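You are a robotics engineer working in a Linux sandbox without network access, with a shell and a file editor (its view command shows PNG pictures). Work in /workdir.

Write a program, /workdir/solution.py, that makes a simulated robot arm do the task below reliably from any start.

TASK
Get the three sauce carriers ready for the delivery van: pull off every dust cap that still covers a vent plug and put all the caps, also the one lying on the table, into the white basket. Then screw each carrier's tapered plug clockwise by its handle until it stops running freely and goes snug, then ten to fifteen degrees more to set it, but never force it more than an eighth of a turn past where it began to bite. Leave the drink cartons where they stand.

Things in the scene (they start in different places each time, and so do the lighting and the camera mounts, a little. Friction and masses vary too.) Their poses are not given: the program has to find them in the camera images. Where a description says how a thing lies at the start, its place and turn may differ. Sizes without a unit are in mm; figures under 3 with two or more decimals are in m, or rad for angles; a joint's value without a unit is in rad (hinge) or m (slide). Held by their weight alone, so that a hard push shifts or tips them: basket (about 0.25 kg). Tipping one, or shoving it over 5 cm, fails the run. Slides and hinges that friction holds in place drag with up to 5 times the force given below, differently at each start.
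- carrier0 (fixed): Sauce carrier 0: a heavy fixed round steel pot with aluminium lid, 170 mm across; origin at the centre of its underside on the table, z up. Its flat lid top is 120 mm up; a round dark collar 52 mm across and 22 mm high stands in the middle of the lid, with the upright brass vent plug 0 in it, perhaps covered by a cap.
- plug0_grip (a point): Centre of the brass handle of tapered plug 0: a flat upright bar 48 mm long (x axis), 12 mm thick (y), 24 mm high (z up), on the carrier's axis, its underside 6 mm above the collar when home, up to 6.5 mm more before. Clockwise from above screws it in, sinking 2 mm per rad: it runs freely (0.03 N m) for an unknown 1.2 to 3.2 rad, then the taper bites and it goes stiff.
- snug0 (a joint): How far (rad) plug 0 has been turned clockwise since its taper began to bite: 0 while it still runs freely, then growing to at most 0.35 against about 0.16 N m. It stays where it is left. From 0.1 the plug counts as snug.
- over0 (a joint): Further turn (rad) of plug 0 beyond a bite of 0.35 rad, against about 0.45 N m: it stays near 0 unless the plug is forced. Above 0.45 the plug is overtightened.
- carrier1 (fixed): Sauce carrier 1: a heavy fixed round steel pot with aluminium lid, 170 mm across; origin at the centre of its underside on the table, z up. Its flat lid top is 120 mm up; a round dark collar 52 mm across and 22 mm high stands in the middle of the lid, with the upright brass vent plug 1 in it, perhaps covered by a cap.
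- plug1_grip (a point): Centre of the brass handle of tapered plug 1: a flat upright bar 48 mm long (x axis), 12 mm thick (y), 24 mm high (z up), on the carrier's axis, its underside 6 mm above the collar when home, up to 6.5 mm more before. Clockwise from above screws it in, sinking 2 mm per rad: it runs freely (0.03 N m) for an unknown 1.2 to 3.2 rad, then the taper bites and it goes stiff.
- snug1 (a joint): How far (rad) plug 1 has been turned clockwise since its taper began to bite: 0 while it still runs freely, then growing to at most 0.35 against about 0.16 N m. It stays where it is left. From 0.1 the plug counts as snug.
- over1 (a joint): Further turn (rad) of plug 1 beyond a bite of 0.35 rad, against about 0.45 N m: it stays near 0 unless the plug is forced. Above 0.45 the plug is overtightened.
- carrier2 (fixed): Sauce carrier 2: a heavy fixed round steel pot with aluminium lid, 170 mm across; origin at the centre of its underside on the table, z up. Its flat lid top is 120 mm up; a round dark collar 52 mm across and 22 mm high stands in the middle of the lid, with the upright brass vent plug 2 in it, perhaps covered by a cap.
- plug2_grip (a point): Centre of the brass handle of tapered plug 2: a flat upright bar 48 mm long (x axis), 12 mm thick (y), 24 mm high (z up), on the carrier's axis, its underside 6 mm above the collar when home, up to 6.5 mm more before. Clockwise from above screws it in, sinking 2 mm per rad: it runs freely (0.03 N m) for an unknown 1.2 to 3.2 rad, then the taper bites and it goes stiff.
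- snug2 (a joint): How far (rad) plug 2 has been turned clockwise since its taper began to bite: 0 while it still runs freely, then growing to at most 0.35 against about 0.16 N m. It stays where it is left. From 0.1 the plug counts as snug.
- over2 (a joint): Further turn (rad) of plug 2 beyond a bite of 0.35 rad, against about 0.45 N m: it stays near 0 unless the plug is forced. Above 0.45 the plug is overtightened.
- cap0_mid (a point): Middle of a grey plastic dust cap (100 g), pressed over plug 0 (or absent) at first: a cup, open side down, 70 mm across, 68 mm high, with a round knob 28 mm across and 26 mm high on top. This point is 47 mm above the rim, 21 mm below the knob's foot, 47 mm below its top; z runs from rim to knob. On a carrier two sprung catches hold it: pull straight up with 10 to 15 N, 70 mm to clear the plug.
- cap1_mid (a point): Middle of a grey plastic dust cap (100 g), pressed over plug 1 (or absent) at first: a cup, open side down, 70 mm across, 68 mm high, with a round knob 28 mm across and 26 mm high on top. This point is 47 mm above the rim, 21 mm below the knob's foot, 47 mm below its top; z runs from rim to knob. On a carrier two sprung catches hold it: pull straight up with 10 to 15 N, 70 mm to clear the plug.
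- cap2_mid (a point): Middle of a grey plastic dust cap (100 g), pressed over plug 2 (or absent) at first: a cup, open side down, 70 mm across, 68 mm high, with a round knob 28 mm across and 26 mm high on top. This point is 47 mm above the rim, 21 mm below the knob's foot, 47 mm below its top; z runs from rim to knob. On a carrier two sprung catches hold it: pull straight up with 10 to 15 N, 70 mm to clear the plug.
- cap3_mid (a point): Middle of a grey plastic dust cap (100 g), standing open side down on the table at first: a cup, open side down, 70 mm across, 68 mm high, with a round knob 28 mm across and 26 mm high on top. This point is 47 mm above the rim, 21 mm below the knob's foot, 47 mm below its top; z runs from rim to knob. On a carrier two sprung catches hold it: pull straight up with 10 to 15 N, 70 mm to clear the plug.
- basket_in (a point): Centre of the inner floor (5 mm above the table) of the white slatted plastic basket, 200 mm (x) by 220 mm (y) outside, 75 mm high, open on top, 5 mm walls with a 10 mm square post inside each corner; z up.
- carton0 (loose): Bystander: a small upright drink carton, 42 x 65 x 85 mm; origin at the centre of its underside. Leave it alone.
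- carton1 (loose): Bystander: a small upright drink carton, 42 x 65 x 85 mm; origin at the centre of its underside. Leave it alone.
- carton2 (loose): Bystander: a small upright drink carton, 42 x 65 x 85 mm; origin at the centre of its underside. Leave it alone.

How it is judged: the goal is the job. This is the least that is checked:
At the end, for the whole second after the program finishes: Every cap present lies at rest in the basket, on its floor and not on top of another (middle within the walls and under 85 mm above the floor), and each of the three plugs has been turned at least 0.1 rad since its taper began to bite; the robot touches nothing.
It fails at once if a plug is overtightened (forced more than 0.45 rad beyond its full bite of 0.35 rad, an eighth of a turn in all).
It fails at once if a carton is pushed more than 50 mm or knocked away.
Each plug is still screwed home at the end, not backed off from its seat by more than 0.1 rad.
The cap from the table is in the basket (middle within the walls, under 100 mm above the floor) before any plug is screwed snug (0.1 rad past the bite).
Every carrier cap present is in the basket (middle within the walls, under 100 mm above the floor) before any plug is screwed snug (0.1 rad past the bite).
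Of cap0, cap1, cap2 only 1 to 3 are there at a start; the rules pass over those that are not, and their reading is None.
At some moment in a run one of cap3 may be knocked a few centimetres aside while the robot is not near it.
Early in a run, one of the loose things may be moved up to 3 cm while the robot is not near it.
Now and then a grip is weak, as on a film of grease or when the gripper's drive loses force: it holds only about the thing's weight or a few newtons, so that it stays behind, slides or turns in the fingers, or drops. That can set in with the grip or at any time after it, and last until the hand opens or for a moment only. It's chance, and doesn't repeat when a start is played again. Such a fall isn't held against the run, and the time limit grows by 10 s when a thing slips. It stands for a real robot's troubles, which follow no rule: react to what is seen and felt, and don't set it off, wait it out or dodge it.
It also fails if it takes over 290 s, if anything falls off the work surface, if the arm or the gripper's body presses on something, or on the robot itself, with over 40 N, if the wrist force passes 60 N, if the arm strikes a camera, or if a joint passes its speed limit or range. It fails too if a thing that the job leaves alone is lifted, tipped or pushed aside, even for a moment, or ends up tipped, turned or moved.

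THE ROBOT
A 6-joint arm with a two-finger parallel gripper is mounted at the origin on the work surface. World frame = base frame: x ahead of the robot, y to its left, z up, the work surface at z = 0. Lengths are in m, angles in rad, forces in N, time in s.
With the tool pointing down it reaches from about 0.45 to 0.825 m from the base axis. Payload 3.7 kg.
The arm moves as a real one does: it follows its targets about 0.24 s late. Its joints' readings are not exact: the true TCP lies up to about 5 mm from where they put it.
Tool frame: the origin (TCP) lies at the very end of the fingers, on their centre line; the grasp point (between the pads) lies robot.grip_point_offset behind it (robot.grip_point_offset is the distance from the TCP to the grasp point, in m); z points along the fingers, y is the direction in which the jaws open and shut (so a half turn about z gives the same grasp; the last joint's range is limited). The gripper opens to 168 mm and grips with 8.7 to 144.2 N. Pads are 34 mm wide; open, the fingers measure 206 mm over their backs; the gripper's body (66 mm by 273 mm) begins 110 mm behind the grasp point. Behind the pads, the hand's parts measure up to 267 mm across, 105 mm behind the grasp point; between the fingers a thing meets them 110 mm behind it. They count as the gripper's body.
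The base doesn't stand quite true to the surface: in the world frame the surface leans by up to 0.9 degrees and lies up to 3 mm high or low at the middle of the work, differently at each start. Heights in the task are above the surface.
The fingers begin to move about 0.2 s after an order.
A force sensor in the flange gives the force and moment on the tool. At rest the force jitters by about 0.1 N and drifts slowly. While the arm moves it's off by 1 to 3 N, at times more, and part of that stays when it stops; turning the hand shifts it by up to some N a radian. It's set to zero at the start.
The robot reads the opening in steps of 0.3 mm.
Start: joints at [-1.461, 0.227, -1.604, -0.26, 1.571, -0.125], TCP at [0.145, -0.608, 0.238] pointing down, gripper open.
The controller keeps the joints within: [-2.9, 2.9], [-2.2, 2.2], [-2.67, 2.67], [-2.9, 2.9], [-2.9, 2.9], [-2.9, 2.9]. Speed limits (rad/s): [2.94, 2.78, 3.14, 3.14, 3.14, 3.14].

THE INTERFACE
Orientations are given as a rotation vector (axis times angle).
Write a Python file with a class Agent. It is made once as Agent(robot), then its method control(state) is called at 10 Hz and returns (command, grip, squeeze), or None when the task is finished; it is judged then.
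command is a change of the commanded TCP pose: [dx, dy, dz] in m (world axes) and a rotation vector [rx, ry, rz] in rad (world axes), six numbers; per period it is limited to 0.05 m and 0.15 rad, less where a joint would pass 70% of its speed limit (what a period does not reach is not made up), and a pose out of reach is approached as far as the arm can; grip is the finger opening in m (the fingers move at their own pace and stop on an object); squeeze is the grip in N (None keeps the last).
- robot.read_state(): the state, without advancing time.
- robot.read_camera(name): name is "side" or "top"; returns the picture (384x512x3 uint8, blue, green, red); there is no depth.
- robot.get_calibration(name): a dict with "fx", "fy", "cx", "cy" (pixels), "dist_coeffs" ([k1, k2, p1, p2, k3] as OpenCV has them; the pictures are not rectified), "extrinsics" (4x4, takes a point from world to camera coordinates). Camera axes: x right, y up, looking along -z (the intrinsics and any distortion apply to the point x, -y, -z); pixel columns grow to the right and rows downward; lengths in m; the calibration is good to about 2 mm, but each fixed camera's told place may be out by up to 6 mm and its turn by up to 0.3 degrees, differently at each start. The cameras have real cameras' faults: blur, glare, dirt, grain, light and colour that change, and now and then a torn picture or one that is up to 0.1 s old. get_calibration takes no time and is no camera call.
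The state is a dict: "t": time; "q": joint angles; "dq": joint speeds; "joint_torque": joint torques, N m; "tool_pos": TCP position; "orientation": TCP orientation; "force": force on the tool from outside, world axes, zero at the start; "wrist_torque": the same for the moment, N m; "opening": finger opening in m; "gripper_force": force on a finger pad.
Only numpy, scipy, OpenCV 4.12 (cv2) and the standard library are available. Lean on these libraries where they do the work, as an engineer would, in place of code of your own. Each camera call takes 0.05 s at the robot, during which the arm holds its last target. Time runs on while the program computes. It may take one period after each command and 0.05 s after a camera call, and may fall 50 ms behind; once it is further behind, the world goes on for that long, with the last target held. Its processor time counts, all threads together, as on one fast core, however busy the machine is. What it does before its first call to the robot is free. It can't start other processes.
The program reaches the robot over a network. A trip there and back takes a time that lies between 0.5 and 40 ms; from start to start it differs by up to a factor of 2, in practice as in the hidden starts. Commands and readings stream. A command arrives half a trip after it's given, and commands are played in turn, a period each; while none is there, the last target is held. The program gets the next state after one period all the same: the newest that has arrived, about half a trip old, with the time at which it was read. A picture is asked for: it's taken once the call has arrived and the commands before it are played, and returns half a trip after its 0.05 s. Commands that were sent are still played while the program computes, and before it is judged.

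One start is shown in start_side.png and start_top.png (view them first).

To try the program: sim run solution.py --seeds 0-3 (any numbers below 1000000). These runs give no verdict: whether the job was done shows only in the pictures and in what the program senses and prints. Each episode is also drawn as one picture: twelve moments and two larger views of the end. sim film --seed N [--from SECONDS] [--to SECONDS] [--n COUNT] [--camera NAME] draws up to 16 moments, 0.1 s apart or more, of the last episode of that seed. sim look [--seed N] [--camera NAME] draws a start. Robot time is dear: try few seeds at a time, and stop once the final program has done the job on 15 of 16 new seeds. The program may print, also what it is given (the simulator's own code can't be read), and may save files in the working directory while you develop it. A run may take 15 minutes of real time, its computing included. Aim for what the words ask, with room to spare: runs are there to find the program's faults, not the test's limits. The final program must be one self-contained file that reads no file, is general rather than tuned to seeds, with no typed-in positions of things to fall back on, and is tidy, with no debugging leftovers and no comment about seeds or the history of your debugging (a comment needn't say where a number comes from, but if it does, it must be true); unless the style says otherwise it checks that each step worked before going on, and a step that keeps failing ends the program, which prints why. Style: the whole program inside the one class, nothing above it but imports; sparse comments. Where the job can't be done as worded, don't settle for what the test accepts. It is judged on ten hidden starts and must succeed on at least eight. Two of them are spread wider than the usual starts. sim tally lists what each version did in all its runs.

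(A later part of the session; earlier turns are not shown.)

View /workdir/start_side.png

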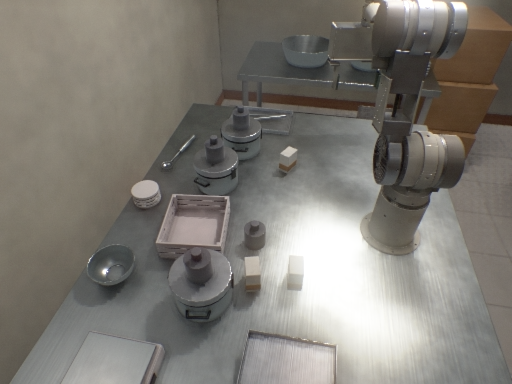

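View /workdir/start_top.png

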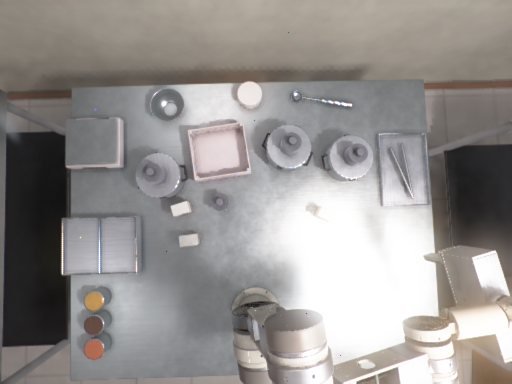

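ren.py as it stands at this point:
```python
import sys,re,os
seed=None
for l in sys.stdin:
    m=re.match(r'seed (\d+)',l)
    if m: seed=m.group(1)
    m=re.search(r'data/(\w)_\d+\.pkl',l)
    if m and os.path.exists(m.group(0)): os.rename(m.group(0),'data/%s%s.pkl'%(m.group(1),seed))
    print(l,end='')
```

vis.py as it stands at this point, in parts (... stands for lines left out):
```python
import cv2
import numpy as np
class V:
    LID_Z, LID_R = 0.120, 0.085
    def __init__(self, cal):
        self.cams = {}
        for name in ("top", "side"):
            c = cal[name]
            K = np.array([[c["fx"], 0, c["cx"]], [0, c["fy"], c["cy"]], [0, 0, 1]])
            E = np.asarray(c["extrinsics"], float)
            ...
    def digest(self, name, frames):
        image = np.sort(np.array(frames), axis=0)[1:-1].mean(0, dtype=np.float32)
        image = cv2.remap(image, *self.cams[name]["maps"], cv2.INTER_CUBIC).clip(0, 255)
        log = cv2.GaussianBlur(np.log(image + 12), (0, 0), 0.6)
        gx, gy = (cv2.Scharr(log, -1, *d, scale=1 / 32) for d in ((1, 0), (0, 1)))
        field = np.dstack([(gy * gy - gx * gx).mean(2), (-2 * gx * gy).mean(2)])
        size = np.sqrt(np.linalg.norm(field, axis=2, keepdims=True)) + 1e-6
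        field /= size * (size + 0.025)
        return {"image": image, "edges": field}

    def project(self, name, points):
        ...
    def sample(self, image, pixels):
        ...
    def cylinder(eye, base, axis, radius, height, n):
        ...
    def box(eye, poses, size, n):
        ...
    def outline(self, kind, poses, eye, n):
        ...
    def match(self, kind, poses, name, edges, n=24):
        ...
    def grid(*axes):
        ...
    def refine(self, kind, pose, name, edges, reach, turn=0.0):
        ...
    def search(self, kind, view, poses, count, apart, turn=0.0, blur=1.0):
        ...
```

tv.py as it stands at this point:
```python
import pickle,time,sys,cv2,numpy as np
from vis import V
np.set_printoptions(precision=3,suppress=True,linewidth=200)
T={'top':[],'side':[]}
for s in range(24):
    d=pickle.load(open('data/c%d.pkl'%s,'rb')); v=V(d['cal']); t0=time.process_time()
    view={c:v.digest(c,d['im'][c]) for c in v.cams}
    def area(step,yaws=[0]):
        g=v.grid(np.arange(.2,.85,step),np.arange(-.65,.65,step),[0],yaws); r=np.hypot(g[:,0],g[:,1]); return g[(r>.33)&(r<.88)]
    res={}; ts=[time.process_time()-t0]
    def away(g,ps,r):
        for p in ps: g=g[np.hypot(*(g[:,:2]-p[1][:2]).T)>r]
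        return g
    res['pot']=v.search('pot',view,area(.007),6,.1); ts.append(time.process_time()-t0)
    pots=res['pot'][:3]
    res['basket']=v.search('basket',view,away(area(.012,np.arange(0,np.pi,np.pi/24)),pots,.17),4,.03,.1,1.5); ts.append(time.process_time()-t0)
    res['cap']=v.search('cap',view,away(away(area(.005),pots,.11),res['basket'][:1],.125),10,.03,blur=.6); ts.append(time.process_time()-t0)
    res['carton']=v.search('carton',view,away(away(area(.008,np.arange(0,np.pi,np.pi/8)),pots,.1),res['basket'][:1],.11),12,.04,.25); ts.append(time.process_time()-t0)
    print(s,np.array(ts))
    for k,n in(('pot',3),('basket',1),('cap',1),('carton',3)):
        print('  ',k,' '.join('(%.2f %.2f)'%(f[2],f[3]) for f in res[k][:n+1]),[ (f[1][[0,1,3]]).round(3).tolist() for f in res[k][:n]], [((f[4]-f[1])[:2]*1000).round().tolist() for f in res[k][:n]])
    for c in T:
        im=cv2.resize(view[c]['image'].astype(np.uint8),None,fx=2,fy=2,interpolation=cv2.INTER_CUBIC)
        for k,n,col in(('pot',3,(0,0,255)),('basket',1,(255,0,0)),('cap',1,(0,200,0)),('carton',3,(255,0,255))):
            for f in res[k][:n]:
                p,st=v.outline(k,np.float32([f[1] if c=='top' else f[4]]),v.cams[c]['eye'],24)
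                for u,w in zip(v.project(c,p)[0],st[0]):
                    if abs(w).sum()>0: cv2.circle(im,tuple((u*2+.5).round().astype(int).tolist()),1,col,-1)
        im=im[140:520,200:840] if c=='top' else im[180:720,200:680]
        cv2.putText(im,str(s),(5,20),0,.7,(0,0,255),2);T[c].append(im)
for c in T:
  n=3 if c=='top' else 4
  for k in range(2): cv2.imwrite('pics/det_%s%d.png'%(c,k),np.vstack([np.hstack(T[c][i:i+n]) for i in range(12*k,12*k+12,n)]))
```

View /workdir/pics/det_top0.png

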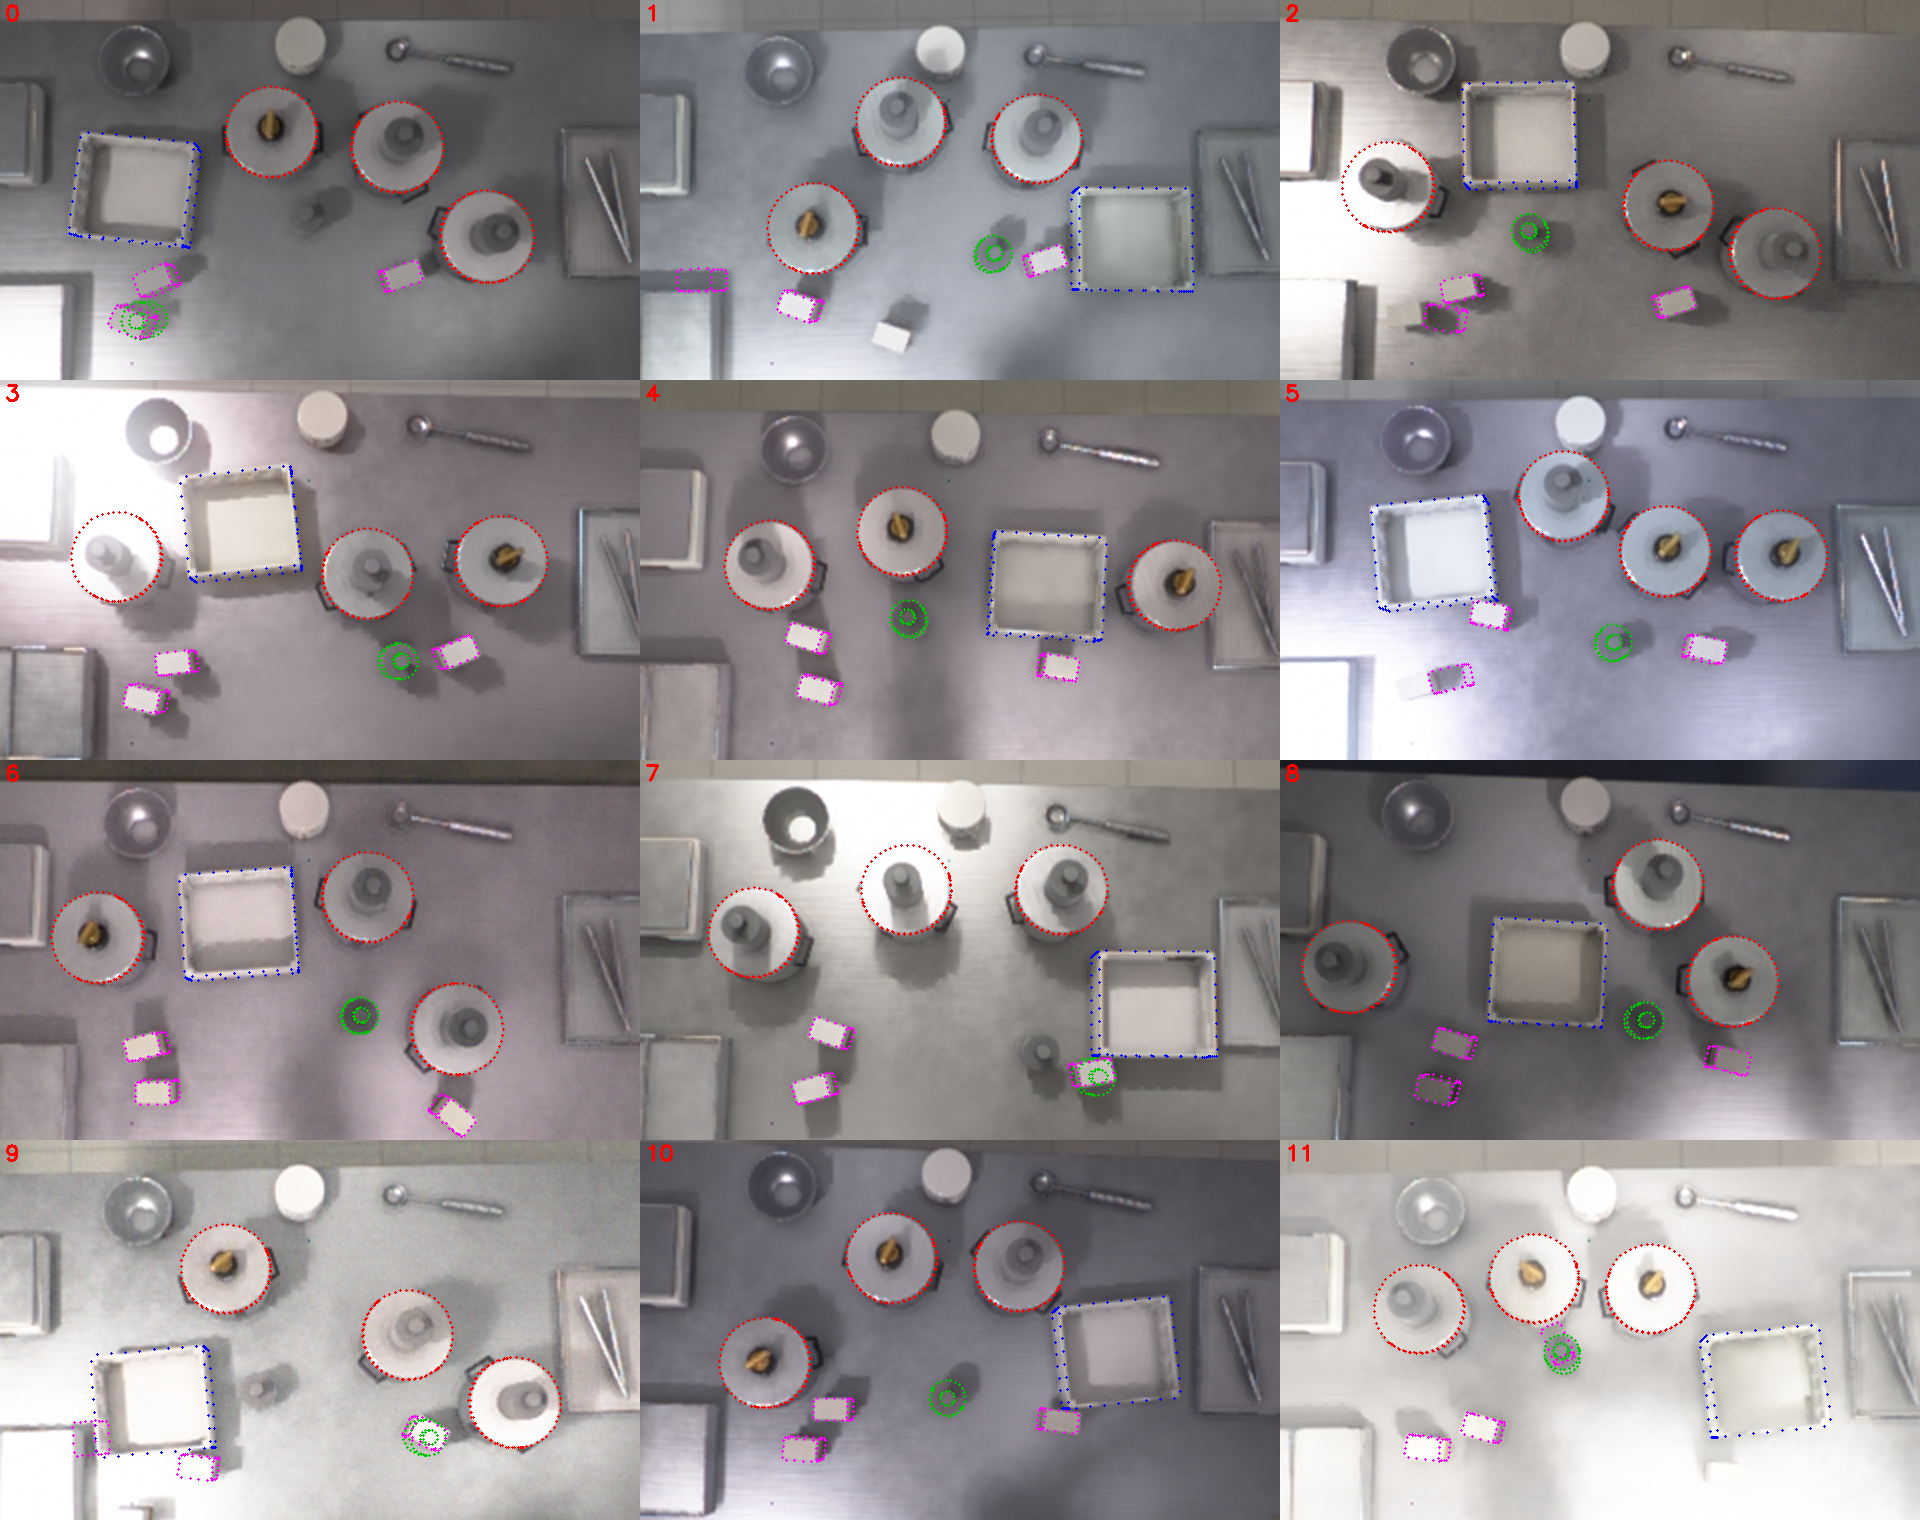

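```bash
cd /workdir; python3 - <<'E'
s=open('vis.py').read()
s=s.replace('''        field /= size * (size + 0.025)
        return {"image": image, "edges": field}''','''        knee = self.A + self.B * np.median(size)
        return {"image": image, "edges": field / (size * (size + 0.025)), "faint": field / (size * (size + knee))}''')
s=s.replace("LID_Z, LID_R =","A,B=0.002,1.0\n    LID_Z, LID_R =")
s+='''
    def align(self, anchors):
        a = self.project("side", np.array([[*f[1][:2], z] for f, z in anchors]))
        b = self.project("side", np.array([[*f[4][:2], z] for f, z in anchors]))
        mid = a.mean(0)
        X = np.c_[a - mid, np.ones(len(a))]
        fit = np.linalg.solve(X.T @ X + np.diag([4000, 2000, 0]), X.T @ (b - a))
        A = np.eye(3)
        A[:2, :2] += fit[:2].T
        A[:2, 2] = fit[2] - mid @ fit[:2]
        self.cams["side"]["P"] = np.float32(A @ self.cams["side"]["P"])
        return X@fit-(b-a)

    def both(self, kind, poses, view, key, n=24, blur=0):
        return sum(self.match(kind, poses, c, cv2.GaussianBlur(view[c][key],(0,0),blur) if blur else view[c][key], n) for c in view) / 2

    def jsearch(self, kind, view, poses, count, apart, turn=0.0, blur=1.0, key='faint'):
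        scores = self.both(kind, poses, view, key, 12, blur)
        found = []
        while len(found) < count and scores.max() > -1:
            pose = poses[scores.argmax()]
            scores[np.hypot(*(poses[:, :2] - pose[:2]).T) < apart] = -1
            for scale in (1, 0.3):
                xy = np.linspace(-1, 1, 7) * 0.007 * scale
                ps = pose + self.grid(xy, xy, [0], np.linspace(-1, 1, 5) * turn * scale if turn else [0])
                sc = self.both(kind, ps, view, key, 36)
                pose = ps[sc.argmax()]
            found.append((sc.max(), pose, *[self.match(kind,pose[None],c,view[c][key],36)[0] for c in view]))
        return sorted(found, key=lambda f: -f[0])
'''
open('vis.py','w').write(s)
s=open('tv.py').read()
s=s.replace("    res['cap']=v.search('cap',view,away(away(area(.005),pots,.11),res['basket'][:1],.125),10,.03,blur=.6)","    r=v.align([(p,.12) for p in pots]+[(res['basket'][0],.06)])\n    res['carton']=v.jsearch('carton',view,away(away(area(.008,np.arange(0,np.pi,np.pi/8)),pots,.1),res['basket'][:1],.11),8,.04,.25,key='edges')")
s=s.replace("res['carton']=v.search('carton',view,away(away(area(.008,np.arange(0,np.pi,np.pi/8)),pots,.1),res['basket'][:1],.11),12,.04,.25)","res['cap']=v.jsearch('cap',view,away(away(away(area(.005),pots,.11),res['basket'][:1],.125),res['carton'][:3],.05),8,.03,blur=.6)")
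s=s.replace("print(s,np.array(ts))","print(s,np.array(ts),abs(r).max())")
s=s.replace("for k,n in(('pot',3),('basket',1),('cap',1),('carton',3)):","for k,n in(('cap',1),('carton',3)):").replace(", [((f[4]-f[1])[:2]*1000).round().tolist() for f in res[k][:n]]","").replace("f[1] if c=='top' else f[4]","f[1]").replace("r>.33","r>.25")
s=s.replace("    for c in T:\n        im=","    for c in T:\n        u=v.project(c,res['cap'][0][1][:3]+[0,0,.05]).round().astype(int); z=view[c]['image'][u[1]-20:u[1]+20,u[0]-20:u[0]+20]; z=cv2.resize(cv2.normalize(z,None,0,255,cv2.NORM_MINMAX).astype(np.uint8),None,fx=5,fy=5,interpolation=cv2.INTER_CUBIC)\n        p,st=v.outline('cap',np.float32([res['cap'][0][1]]),v.cams[c]['eye'],24)\n        for w in v.project(c,p)[0]: cv2.circle(z,tuple(((w-u+20)*5+2).round().astype(int).tolist()),1,(0,0,255),-1)\n        Z.append(z)\n        im=").replace("T={","Z=[];T={")
s+="cv2.imwrite('pics/z.png',np.vstack([np.hstack(Z[i:i+8]) for i in range(0,48,8)]))\n"
open('tv.py','w').write(s)
E
OMP_NUM_THREADS=1 OPENBLAS_NUM_THREADS=1 python3 tv.py
```

View /workdir/pics/z.png

```text
0 [0.134 0.222 0.681 1.427 1.72 ] 0.39110897477025697
   cap (0.28 0.48) (0.27 0.33) [[0.538, -0.009, 0.0]]
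   carton (0.62 0.62) (0.39 0.66) (0.43 0.61) (0.42 0.22) [[0.418, -0.194, 0.305], [0.414, 0.282, 0.355], [0.337, 0.328, 2.749]]
1 [0.121 0.242 0.804 1.385 1.614] 0.8656600440268132
   cap (0.63 0.31) (0.25 0.32) [[0.455, -0.087, 0.0]]
   carton (0.68 0.54) (0.55 0.66) (0.62 0.55) (0.39 0.37) [[0.44, -0.19, 0.305], [0.361, 0.292, 2.786], [0.298, 0.116, 2.786]]
2 [0.112 0.21  0.708 1.256 1.47 ] 1.2325304309748493
   cap (0.43 0.46) (0.33 0.24) [[0.504, 0.105, 0.0]]
   carton (0.70 0.67) (0.47 0.67) (0.29 0.67) (0.41 0.32) [[0.372, -0.182, 0.305], [0.389, 0.237, 0.305], [0.336, 0.339, 0.162]]
3 [0.103 0.204 0.723 1.404 1.621] 0.9651338287394393
   cap (0.36 0.42) (0.40 0.22) [[0.388, -0.163, 0.0]]
   carton (0.66 0.63) (0.62 0.63) (0.70 0.47) (0.37 0.37) [[0.376, 0.274, 0.125], [0.305, 0.332, 2.911], [0.408, -0.278, 0.393]]
4 [0.105 0.206 0.654 1.196 1.44 ] 1.2022617789967032
   cap (0.54 0.45) (0.25 0.28) [[0.492, 0.082, 0.0]]
   carton (0.64 0.64) (0.62 0.64) (0.67 0.55) (0.39 0.27) [[0.35, 0.26, 2.911], [0.451, 0.284, 2.836], [0.4, -0.21, -0.162]]
5 [0.109 0.23  0.745 1.345 1.576] 1.266813687285248
   cap (0.36 0.55) (0.07 0.52) [[0.427, -0.056, 0.0]]
   carton (0.64 0.55) (0.66 0.44) (0.57 0.21) (0.32 0.47) [[0.413, -0.236, 2.949], [0.487, 0.18, 2.961], [0.366, 0.261, 0.23]]
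6 [0.111 0.212 0.724 1.308 1.527] 1.0851493275397543
   cap (0.72 0.30) (0.38 0.30) [[0.46, -0.117, 0.0]]
   carton (0.66 0.69) (0.67 0.67) (0.60 0.54) (0.46 0.36) [[0.307, 0.279, 0.0], [0.394, 0.302, 0.23], [0.269, -0.3, 2.444]]
7 [0.095 0.199 0.699 1.319 1.53 ] 0.4471071505795281
   cap (0.46 0.29) (0.33 0.29) [[0.384, -0.168, 0.0]]
   carton (0.68 0.67) (0.72 0.62) (0.71 0.63) (0.41 0.42) [[0.302, 0.268, 0.305], [0.35, -0.267, 0.18], [0.411, 0.241, 2.836]]
8 [0.11  0.207 0.659 1.186 1.397] 1.5665713884530277
   cap (0.66 0.42) (0.29 0.28) [[0.445, -0.131, 0.0]]
   carton (0.65 0.62) (0.53 0.53) (0.46 0.49) (0.44 0.31) [[0.391, 0.237, 2.836], [0.301, 0.27, 2.911], [0.372, -0.298, 2.911]]
9 [0.101 0.184 0.654 1.206 1.442] 0.5232806151531602
   cap (0.36 0.62) (0.24 0.33) [[0.477, 0.095, 0.0]]
   carton (0.61 0.53) (0.33 0.58) (0.27 0.64) (0.22 0.40) [[0.382, -0.233, 2.624], [0.33, 0.215, -0.125], [0.232, 0.349, -0.088]]
10 [0.097 0.199 0.658 1.204 1.461] 0.5134850953099841
   cap (0.50 0.47) (0.30 0.23) [[0.425, -0.015, 0.0]]
   carton (0.70 0.60) (0.58 0.66) (0.48 0.65) (0.27 0.38) [[0.397, 0.211, 0.038], [0.384, -0.24, -0.038], [0.317, 0.266, -0.038]]
11 [0.1   0.189 0.669 1.257 1.519] 0.48908364764474177
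   cap (0.60 0.53) (0.11 0.40) [[0.536, 0.06, 0.0]]
   carton (0.62 0.61) (0.53 0.66) (0.24 0.59) (0.30 0.32) [[0.389, 0.222, 2.874], [0.349, 0.33, -0.162], [0.295, -0.256, -0.05]]
12 [0.105 0.212 0.712 1.248 1.469] 0.9731614152269354
   cap (0.69 0.67) (0.37 0.47) [[0.414, 0.13, 0.0]]
   carton (0.68 0.70) (0.58 0.59) (0.44 0.58) (0.40 0.52) [[0.374, 0.232, 0.0], [0.311, 0.317, 0.23], [0.399, -0.272, 2.711]]
13 [0.132 0.23  0.693 1.282 1.497] 0.9983403041088155
   cap (0.50 0.64) (0.20 0.45) [[0.472, 0.072, 0.0]]
   carton (0.60 0.57) (0.58 0.50) (0.46 0.58) (0.53 0.21) [[0.408, 0.264, 0.038], [0.417, -0.23, 0.05], [0.31, 0.284, 0.038]]
14 [0.1   0.188 0.776 1.329 1.534] 0.6379708947631113
   cap (0.54 0.57) (0.45 0.13) [[0.464, 0.035, 0.0]]
   carton (0.73 0.60) (0.68 0.60) (0.68 0.55) (0.48 0.29) [[0.415, 0.157, -0.125], [0.302, 0.276, 0.305], [0.413, -0.234, 0.038]]
15 [0.112 0.211 0.642 1.151 1.355] 0.6168579789385664
   cap (0.58 0.73) (0.47 0.04) [[0.449, 0.113, 0.0]]
   carton (0.51 0.52) (0.55 0.49) (0.52 0.50) (0.29 0.38) [[0.318, 0.329, 0.305], [0.38, 0.232, 0.038], [0.345, -0.248, 2.911]]
16 [0.111 0.198 0.646 1.181 1.373] 0.4302005868454426
   cap (0.46 0.66) (0.28 0.40) [[0.459, 0.022, 0.0]]
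   carton (0.67 0.68) (0.77 0.42) (0.45 0.58) (0.32 0.51) [[0.29, 0.253, 0.2], [0.398, 0.144, -0.088], [0.407, -0.256, 0.355]]
17 [0.103 0.193 0.698 1.189 1.382] 0.5529954936156745
   cap (0.42 0.44) (0.29 0.30) [[0.407, 0.149, 0.0]]
   carton (0.66 0.70) (0.54 0.65) (0.40 0.66) (0.36 0.34) [[0.394, -0.224, 0.0], [0.274, 0.151, -0.175], [0.382, 0.258, 2.836]]
18 [0.113 0.201 0.587 1.055 1.236] 1.524892635548162
   cap (0.27 0.32) (0.27 0.22) [[0.451, 0.142, 0.0]]
   carton (0.59 0.59) (0.56 0.58) (0.56 0.56) (0.20 0.40) [[0.466, 0.44, 0.0], [0.311, 0.213, 2.749], [0.411, -0.283, -0.162]]
19 [0.108 0.197 0.695 1.309 1.53 ] 0.8414178173362186
   cap (0.56 0.53) (0.26 0.36) [[0.511, -0.054, 0.0]]
   carton (0.64 0.67) (0.65 0.64) (0.53 0.49) (0.44 0.50) [[0.336, 0.337, 0.305], [0.414, 0.268, 0.468], [0.378, -0.208, 0.125]]
20 [0.111 0.222 0.723 1.202 1.467] 1.0377759387751397
   cap (0.60 0.59) (0.23 0.34) [[0.472, 0.056, 0.0]]
   carton (0.70 0.57) (0.60 0.64) (0.45 0.51) (0.33 0.36) [[0.394, 0.208, 0.162], [0.33, 0.325, 0.268], [0.43, -0.255, 0.305]]
21 [0.125 0.232 0.672 1.179 1.404] 0.6571805468180403
   cap (0.41 0.38) (0.55 0.07) [[0.414, -0.116, 0.0]]
   carton (0.67 0.56) (0.61 0.62) (0.61 0.60) (0.48 0.30) [[0.406, -0.227, 0.125], [0.338, 0.322, -0.162], [0.403, 0.243, 2.749]]
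22 [0.091 0.195 0.646 1.163 1.384] 1.2924874088499188
   cap (0.30 0.54) (0.37 0.36) [[0.493, 0.051, 0.0]]
   carton (0.58 0.60) (0.65 0.47) (0.65 0.44) (0.46 0.42) [[0.318, 0.316, -0.088], [0.422, -0.261, 0.23], [0.371, 0.207, 0.0]]
23 [0.105 0.211 0.711 1.31  1.536] 0.827857856646379
   cap (0.42 0.54) (0.32 0.23) [[0.47, -0.011, 0.0]]
   carton (0.65 0.62) (0.53 0.58) (0.58 0.44) (0.34 0.33) [[0.402, -0.31, 0.162], [0.324, 0.283, -0.038], [0.444, 0.258, 0.268]]
```

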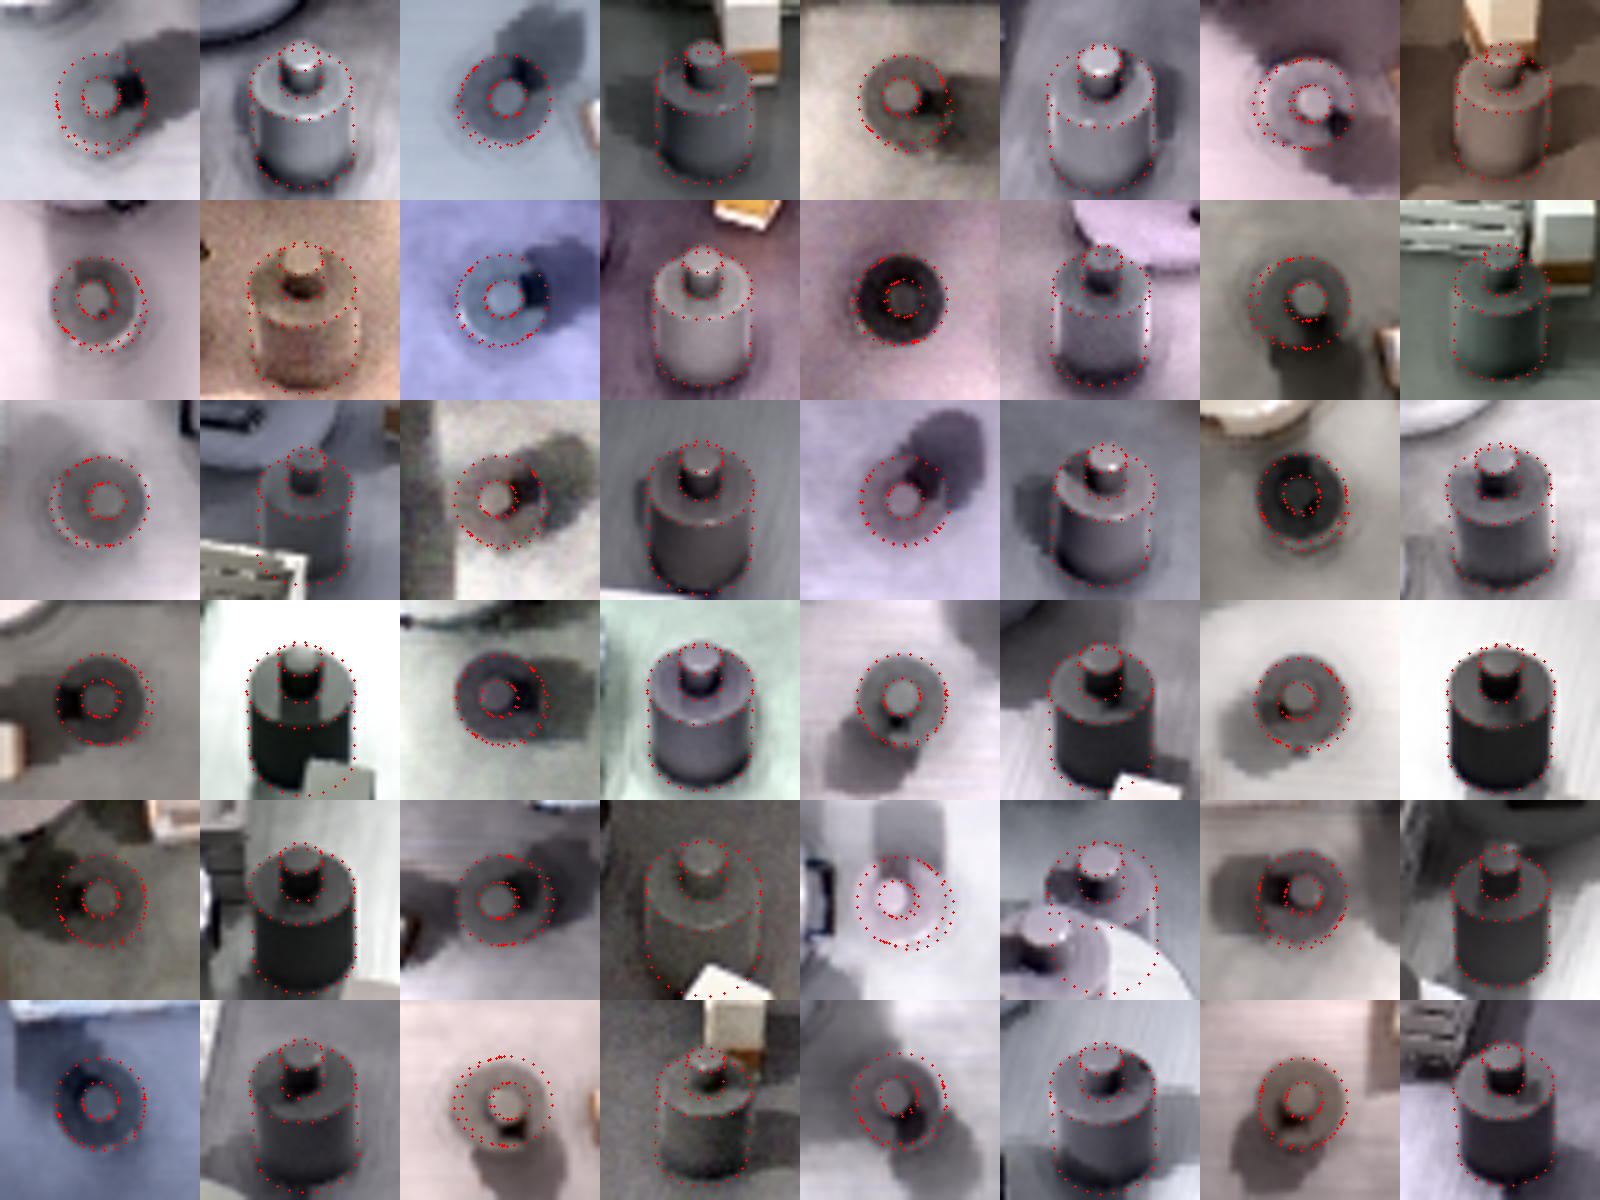

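```bash
cd /workdir; cat > th.py <<'E'
import pickle,time,sys,cv2,numpy as np
from vis import V
np.set_printoptions(precision=3,suppress=True,linewidth=200)
Z=[]
for s in range(24):
    d=pickle.load(open('data/c%d.pkl'%s,'rb')); v=V(d['cal'])
    view={c:v.digest(c,d['im'][c]) for c in v.cams}
    def area(step,yaws=[0]):
        g=v.grid(np.arange(.2,.85,step),np.arange(-.65,.65,step),[0],yaws); r=np.hypot(g[:,0],g[:,1]); return g[(r>.33)&(r<.88)]
    pots=v.search('pot',view,area(.007),6,.1)[:3]
    v.align([(p,.12) for p in pots])
    for f in pots:
        p=f[1]; br=[]
        for c in view:
            im=view[c]['image']
            pts=v.grid(np.linspace(-.02,.02,9),np.linspace(-.02,.02,9),[.165])+p[:3]
            col=v.sample(im,v.project(c,pts[None]))[0]+10
            w=(col[:,2]-col[:,0])/(col[:,2]+col[:,0])
            br.append(np.percentile(w,90)-np.median((im[...,2]-im[...,0])/(im[...,2]+im[...,0]+20)))
        g=p+v.grid(np.linspace(-.004,.004,5),np.linspace(-.004,.004,5),[.152],np.arange(0,np.pi,np.pi/36))
        sc=v.both('handle',g,view,'edges',24); b=g[sc.argmax()]
        far=abs((g[:,3]-b[3]+np.pi/2)%np.pi-np.pi/2)>.5
        capsc=v.both('cap',p+v.grid(np.linspace(-.004,.004,5),np.linspace(-.004,.004,5),[.12],[0]),view,'faint').max()
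        print(s,np.array(br),'handle %.2f %.2f %.2f cap %.2f'%(sc.max(),sc[far].max(),b[3],capsc),(b-p)[:2])
        if max(br)>.1:
          for c in view:
            u=v.project(c,b[:3]).round().astype(int); z=view[c]['image'][u[1]-15:u[1]+15,u[0]-15:u[0]+15]; z=cv2.resize(z.astype(np.uint8),None,fx=6,fy=6,interpolation=cv2.INTER_CUBIC)
            q,st=v.outline('handle',np.float32([b]),v.cams[c]['eye'],24)
            for w,t in zip(v.project(c,q)[0],st[0]):
                if abs(t).sum(): cv2.circle(z,tuple(((w-u+15)*6+2.5).round().astype(int).tolist()),1,(255,0,0),-1)
            Z.append(z)
Z+=[0*Z[0]]*(-len(Z)%10)
cv2.imwrite('pics/z.png',np.vstack([np.hstack(Z[i:i+10]) for i in range(0,len(Z),10)]))
E
python3 th.py
```

View /workdir/pics/z.png

```text
0 [0.314 0.401] handle 0.41 0.23 0.00 cap 0.26 [-0.004  0.   ]
0 [-0.007 -0.021] handle 0.20 0.15 0.79 cap 0.60 [-0.004  0.   ]
0 [ 0.002 -0.023] handle 0.19 0.15 0.26 cap 0.51 [-0.004  0.002]
1 [0.302 0.437] handle 0.36 0.27 3.05 cap 0.27 [-0.002 -0.004]
1 [-0.02  -0.012] handle 0.17 0.13 0.52 cap 0.59 [-0.004  0.004]
1 [-0.023 -0.012] handle 0.12 0.10 1.05 cap 0.53 [-0.004  0.004]
2 [0.318 0.314] handle 0.46 0.15 1.75 cap 0.28 [0.002 0.   ]
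2 [ 0.004 -0.013] handle 0.18 0.13 1.66 cap 0.58 [-0.004  0.   ]
2 [ 0.005 -0.008] handle 0.25 0.23 0.26 cap 0.42 [0.    0.004]
3 [-0.011 -0.022] handle 0.15 0.12 3.05 cap 0.52 [0.002 0.004]
3 [0.311 0.267] handle 0.33 0.17 2.01 cap 0.22 [-0.002  0.002]
3 [-0.015 -0.01 ] handle 0.13 0.13 0.61 cap 0.46 [-0.004 -0.004]
4 [0.329 0.389] handle 0.47 0.28 0.35 cap 0.31 [-0.002  0.   ]
4 [-0.005  0.019] handle 0.20 0.15 0.09 cap 0.64 [-0.002 -0.004]
4 [0.354 0.362] handle 0.33 0.28 2.71 cap 0.25 [-0.002  0.   ]
5 [0.298 0.368] handle 0.35 0.16 2.44 cap 0.22 [-0.004  0.004]
5 [-0.005  0.002] handle 0.16 0.12 1.31 cap 0.51 [-0.004 -0.002]
5 [0.298 0.366] handle 0.36 0.25 2.71 cap 0.30 [-0.004 -0.002]
6 [0.348 0.455] handle 0.45 0.20 2.62 cap 0.19 [ 0.002 -0.002]
6 [-0.007 -0.025] handle 0.20 0.17 0.35 cap 0.52 [-0.004  0.004]
6 [-0.011 -0.029] handle 0.18 0.15 0.26 cap 0.54 [0.002 0.004]
7 [ 0.004 -0.003] handle 0.29 0.18 2.88 cap 0.62 [-0.002  0.   ]
7 [-0.003 -0.027] handle 0.35 0.24 0.70 cap 0.56 [-0.004  0.   ]
7 [-0.003 -0.02 ] handle 0.17 0.13 3.05 cap 0.45 [-0.004 -0.004]
8 [0.004 0.011] handle 0.21 0.18 0.09 cap 0.64 [-0.004 -0.004]
8 [0.339 0.36 ] handle 0.35 0.18 2.27 cap 0.25 [0. 0.]
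8 [0.016 0.015] handle 0.31 0.22 0.52 cap 0.60 [0.004 0.004]
9 [0.309 0.314] handle 0.36 0.21 2.27 cap 0.29 [0.    0.004]
9 [0.018 0.017] handle 0.20 0.18 2.97 cap 0.41 [-0.004  0.004]
9 [0.023 0.017] handle 0.17 0.10 1.22 cap 0.47 [-0.004  0.004]
10 [0.344 0.198] handle 0.38 0.15 2.27 cap 0.31 [0. 0.]
10 [0.355 0.339] handle 0.37 0.20 2.79 cap 0.30 [-0.002  0.004]
10 [ 0.011 -0.012] handle 0.15 0.15 1.22 cap 0.56 [-0.004 -0.004]
11 [-0.01   0.001] handle 0.14 0.10 3.05 cap 0.63 [ 0.004 -0.004]
11 [0.213 0.411] handle 0.38 0.26 0.96 cap 0.30 [0.002 0.   ]
11 [0.21  0.365] handle 0.30 0.13 2.44 cap 0.26 [-0.002  0.   ]
12 [0.33  0.344] handle 0.39 0.23 1.83 cap 0.29 [ 0.004 -0.002]
12 [0.33  0.419] handle 0.41 0.18 1.13 cap 0.28 [0.004 0.002]
12 [-0.004 -0.012] handle 0.20 0.19 1.13 cap 0.57 [0.002 0.002]
13 [ 0.002 -0.02 ] handle 0.19 0.16 1.13 cap 0.54 [-0.004  0.002]
13 [-0.001 -0.017] handle 0.17 0.14 1.05 cap 0.56 [-0.004  0.004]
13 [ 0.003 -0.019] handle 0.19 0.14 0.00 cap 0.50 [0.004 0.002]
14 [0.004 0.001] handle 0.21 0.08 2.71 cap 0.65 [-0.004  0.   ]
14 [-0.003  0.008] handle 0.14 0.11 1.92 cap 0.63 [-0.004 -0.002]
14 [ 0.004 -0.025] handle 0.24 0.19 3.05 cap 0.50 [0.    0.004]
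15 [0.342 0.359] handle 0.32 0.17 1.83 cap 0.24 [ 0.    -0.004]
15 [0.002 0.01 ] handle 0.24 0.12 1.92 cap 0.63 [-0.004 -0.004]
15 [0.316 0.337] handle 0.36 0.20 1.66 cap 0.15 [-0.002  0.004]
16 [0.32  0.339] handle 0.43 0.18 2.18 cap 0.31 [-0.002  0.002]
16 [0.344 0.273] handle 0.49 0.30 2.97 cap 0.37 [0. 0.]
16 [ 0.005 -0.004] handle 0.24 0.24 0.09 cap 0.56 [-0.004  0.004]
17 [ 0.006 -0.005] handle 0.19 0.11 2.88 cap 0.55 [-0.002  0.   ]
17 [-0.   -0.01] handle 0.10 0.09 0.87 cap 0.54 [-0.004  0.002]
17 [0.339 0.264] handle 0.29 0.12 1.92 cap 0.26 [-0.002  0.   ]
18 [0.338 0.328] handle 0.36 0.21 2.27 cap 0.26 [-0.002  0.   ]
18 [ 0.007 -0.005] handle 0.23 0.22 2.88 cap 0.52 [ 0.002 -0.004]
18 [0.358 0.331] handle 0.41 0.27 0.44 cap 0.24 [ 0.004 -0.004]
19 [0.319 0.322] handle 0.49 0.22 0.00 cap 0.36 [-0.004 -0.002]
19 [0.003 0.008] handle 0.21 0.18 0.44 cap 0.57 [0.004 0.004]
19 [0.007 0.01 ] handle 0.15 0.10 1.57 cap 0.68 [-0.004 -0.002]
20 [-0.011 -0.01 ] handle 0.33 0.31 0.09 cap 0.56 [0.004 0.004]
20 [-0.01  -0.017] handle 0.38 0.32 3.05 cap 0.49 [0.004 0.   ]
20 [-0.009  0.001] handle 0.18 0.13 3.05 cap 0.64 [-0.004 -0.004]
21 [ 0.01  -0.001] handle 0.30 0.27 0.70 cap 0.54 [-0.002  0.   ]
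21 [0.01  0.004] handle 0.32 0.31 0.70 cap 0.45 [-0.004  0.   ]
21 [0.24 0.42] handle 0.43 0.20 0.87 cap 0.19 [0.002 0.004]
22 [ 0.012 -0.019] handle 0.26 0.20 0.96 cap 0.52 [-0.004 -0.002]
22 [ 0.007 -0.008] handle 0.24 0.20 0.09 cap 0.58 [-0.004  0.002]
22 [ 0.013 -0.023] handle 0.12 0.12 0.61 cap 0.49 [0.    0.002]
23 [0.181 0.235] handle 0.27 0.11 1.92 cap 0.12 [ 0.004 -0.002]
23 [0.027 0.011] handle 0.20 0.15 2.44 cap 0.59 [-0.004  0.004]
23 [0.206 0.287] handle 0.25 0.22 1.92 cap 0.08 [ 0.002 -0.002]
```

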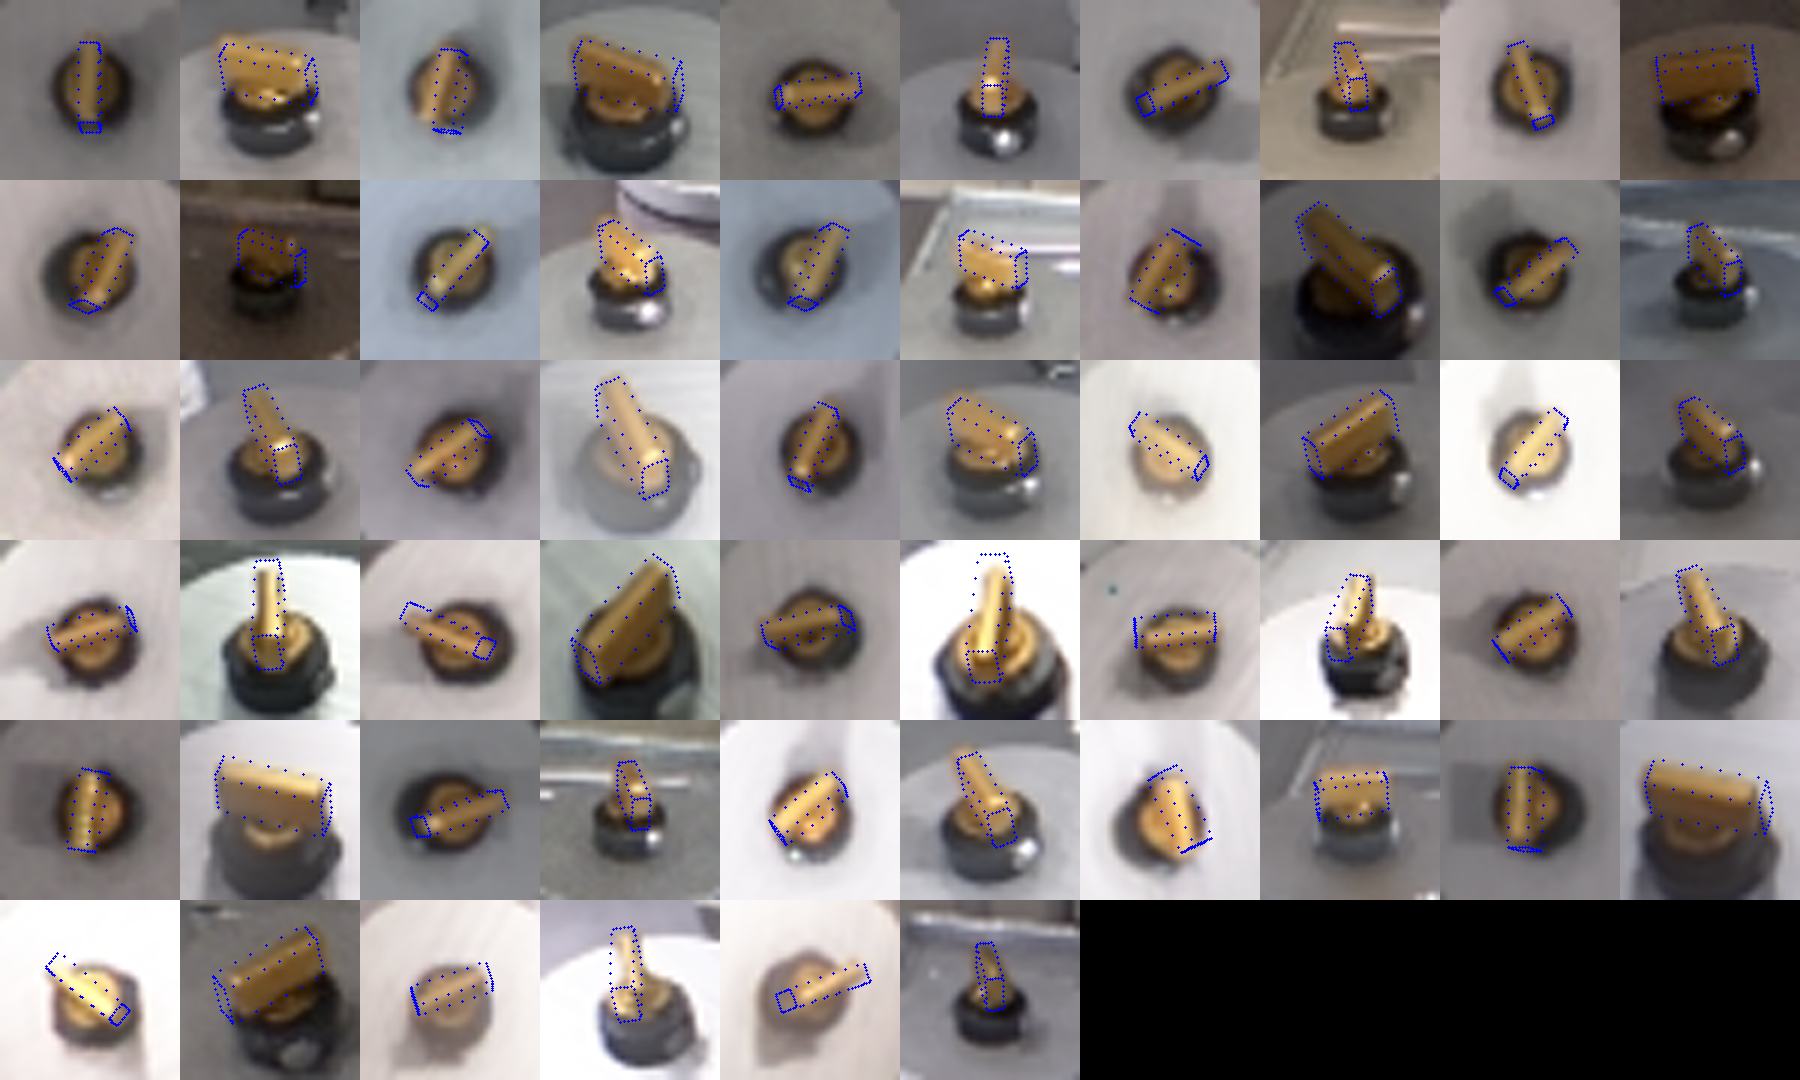

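```bash
cd /workdir; cat > exp.py <<'E'
import numpy as np, pickle, time
from scipy.spatial.transform import Rotation as R
class Agent:
    def __init__(s, robot):
        s.r=robot; s.g=s.main(); s.log=[]; s.cmd=None; s.grip=.168; s.sq=20; s.tag=''
    def control(s, st):
        s.st=st
        M=R.from_rotvec(st['orientation']).as_matrix()
        yaw=np.arctan2(M[1,0],M[0,0]); y0=st['q'][0]-st['q'][5]; yaw=y0+(yaw-y0+np.pi)%(2*np.pi)-np.pi
        s.pose=np.r_[st['tool_pos'],yaw]
        if s.cmd is None: s.cmd=s.pose.copy()
        old=s.cmd.copy()
        s.log.append(dict(st,cmd=old,pose=s.pose,tag=s.tag))
        try: next(s.g)
        except StopIteration:
            name='data/e_%d.pkl'%(time.time()*1000); pickle.dump(s.log,open(name,'wb')); print(name); return None
        d=s.cmd-old
        return [*d[:3],0,0,d[3]],s.grip,s.sq
    def wait(s,n):
        for _ in range(n): yield
    def move(s,p,v=.35):
        a=s.cmd.copy(); p=np.array(p,float)
        pol=lambda p:np.array([np.hypot(*p[:2]),np.arctan2(p[1],p[0]),p[2],p[3]])
        A,B=pol(a),pol(p); D=B-A
        L=np.linalg.norm([D[0],D[1]*max(A[0],B[0]),D[2]])
        n=int(np.ceil(10*max(1.57*L/v,1.57*abs(D[3])/1.3,1.57*abs(D[3]-D[1])/1.7,np.sqrt(5*L/1.2))))
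        for k in range(1,n+1):
            u=A+D*(1-np.cos(np.pi*k/n))/2
            s.cmd=np.array([u[0]*np.cos(u[1]),u[0]*np.sin(u[1]),u[2],u[3]]); yield
    def touch(s,v,zmin):
        yield from s.wait(6); f0=s.st['force'].copy()
        while s.cmd[2]>zmin and s.st['force'][2]-f0[2]<5:
            s.cmd[2]-=v*.1; yield
        z=s.pose[2]
        yield from s.wait(6)
        s.cmd[2]=z+.004; yield from s.wait(8)
    def centre(s,f0,n,k=.00004):
        for _ in range(n):
            s.cmd[:3]+=np.clip((s.st['force']-f0)*k,-.001,.001); yield
    def main(s):
        s.tag='go'; s.grip=.052
        yield from s.move([*s.cmd[:2],.31,s.cmd[3]])
        yield from s.move([.652,-.174,.31,0],.45); yield from s.wait(10)
        s.tag='down';yield from s.move([.652,-.174,.205,0])
        s.tag='touch'; yield from s.touch(.012,.17)
        f0=s.st['force'].copy()
        s.tag='close'; s.grip=0; s.sq=10; yield from s.wait(15)
        s.tag='centre'; yield from s.centre(f0,25)
        s.tag='squeeze'; s.sq=50; yield from s.wait(8)
        for ax in (0,1):
          for d in (.001,-.002,.001):
            s.tag='wig'; s.cmd[ax]+=d; yield from s.wait(7)
        s.tag='pull'; yield from s.move(s.cmd+[0,0,.02,0],.03); yield from s.move([*s.cmd[:2],.31,0],.15); yield from s.wait(6)
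        s.tag='carry'; yield from s.move([.585,.327,.31,0]); yield from s.move([.585,.327,.1,0]);
        s.tag='place'; yield from s.touch(.015,.06)
        s.grip=.05; yield from s.wait(10)
        s.tag='go'; yield from s.move([.585,.327,.25,0])
        yield from s.move([.41,0,.25,0]);yield from s.move([.38,0,.075,0]); yield from s.wait(8); yield from s.move([.41,0,.25,0])
        s.grip=.036
        yield from s.move([.682,.058,.25,0]); yield from s.wait(5)
        s.tag='air'; yield from s.move([.682,.058,.25,np.pi-.3]); yield from s.wait(8)
        for _ in range(40): s.cmd[3]-=.04; yield
        yield from s.wait(8)
        yield from s.move([.682,.058,.25,0]); 
        s.tag='down'; yield from s.move([.682,.058,.165,0])
        s.tag='touch'; yield from s.touch(.012,.125); s.cmd[2]+=.007; yield from s.wait(8)
        f0=s.st['force'].copy(); m0=s.st['wrist_torque'].copy()
        s.tag='close'; s.grip=0; s.sq=10; yield from s.wait(15)
        s.tag='centre'; yield from s.centre(f0,20)
        s.sq=30; yield from s.wait(5)
        s.tag='turn'
        while s.st['q'][5]<2.8 and abs(s.st['wrist_torque'][2]-m0[2])<.38 and np.linalg.norm(s.st['force'])<35:
            s.cmd[3]-=.025; s.cmd[2]-=.025*.002
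            yield from s.centre(f0,1)
        s.tag='end'; yield from s.wait(10); s.grip=.036; yield from s.wait(10)
        yield from s.move(s.cmd+[0,0,.08,0]); yield from s.wait(5)
E
cat > pl.py <<'E'
import pickle,sys,numpy as np
L=pickle.load(open(sys.argv[1],'rb')); a,b=float(sys.argv[2]),float(sys.argv[3]); k=int(sys.argv[4]) if len(sys.argv)>4 else 1
f=lambda v,m:' '.join(m%x for x in v)
for l in L[::k]:
    if a<=l['t']<=b: print('%5.1f %-6s c %s %.3f| e %s %.3f| F %s| M %s| o %.1f g %.1f'%(l['t'],l['tag'],f(l['cmd'][:3]*1e3,'%.1f'),l['cmd'][3],f((l['pose']-l['cmd'])[:3]*1e3,'%.1f'),l['pose'][3]-l['cmd'][3],f(l['force'],'%.1f'),f(l['wrist_torque'],'%.3f'),l['opening']*1e3,l['gripper_force']))
E
time sim run exp.py --seeds 0 | python3 ren.py; python3 pl.py data/e0.pkl 4 26
```

```text
seed 0: stopped at 48.77 s: the force at the wrist passed 60 N (48.77 s)
  peaks (forces smoothed over 0.04 s; joint_speed as a share of its limit): {'wrist_N': 60.88, 'joint_speed': 0.4}
seed 0 drawn, picture: /workdir/pics/film_27_0.png
1 run

real	1m9.217s
user	0m0.085s
sys	0m0.028s
Traceback (most recent call last):
  File "/workdir/pl.py", line 2, in <module>
    L=pickle.load(open(sys.argv[1],'rb')); a,b=float(sys.argv[2]),float(sys.argv[3]); k=int(sys.argv[4]) if len(sys.argv)>4 else 1
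                  ~~~~^^^^^^^^^^^^^^^^^^
FileNotFoundError: [Errno 2] No such file or directory: 'data/e0.pkl'
```

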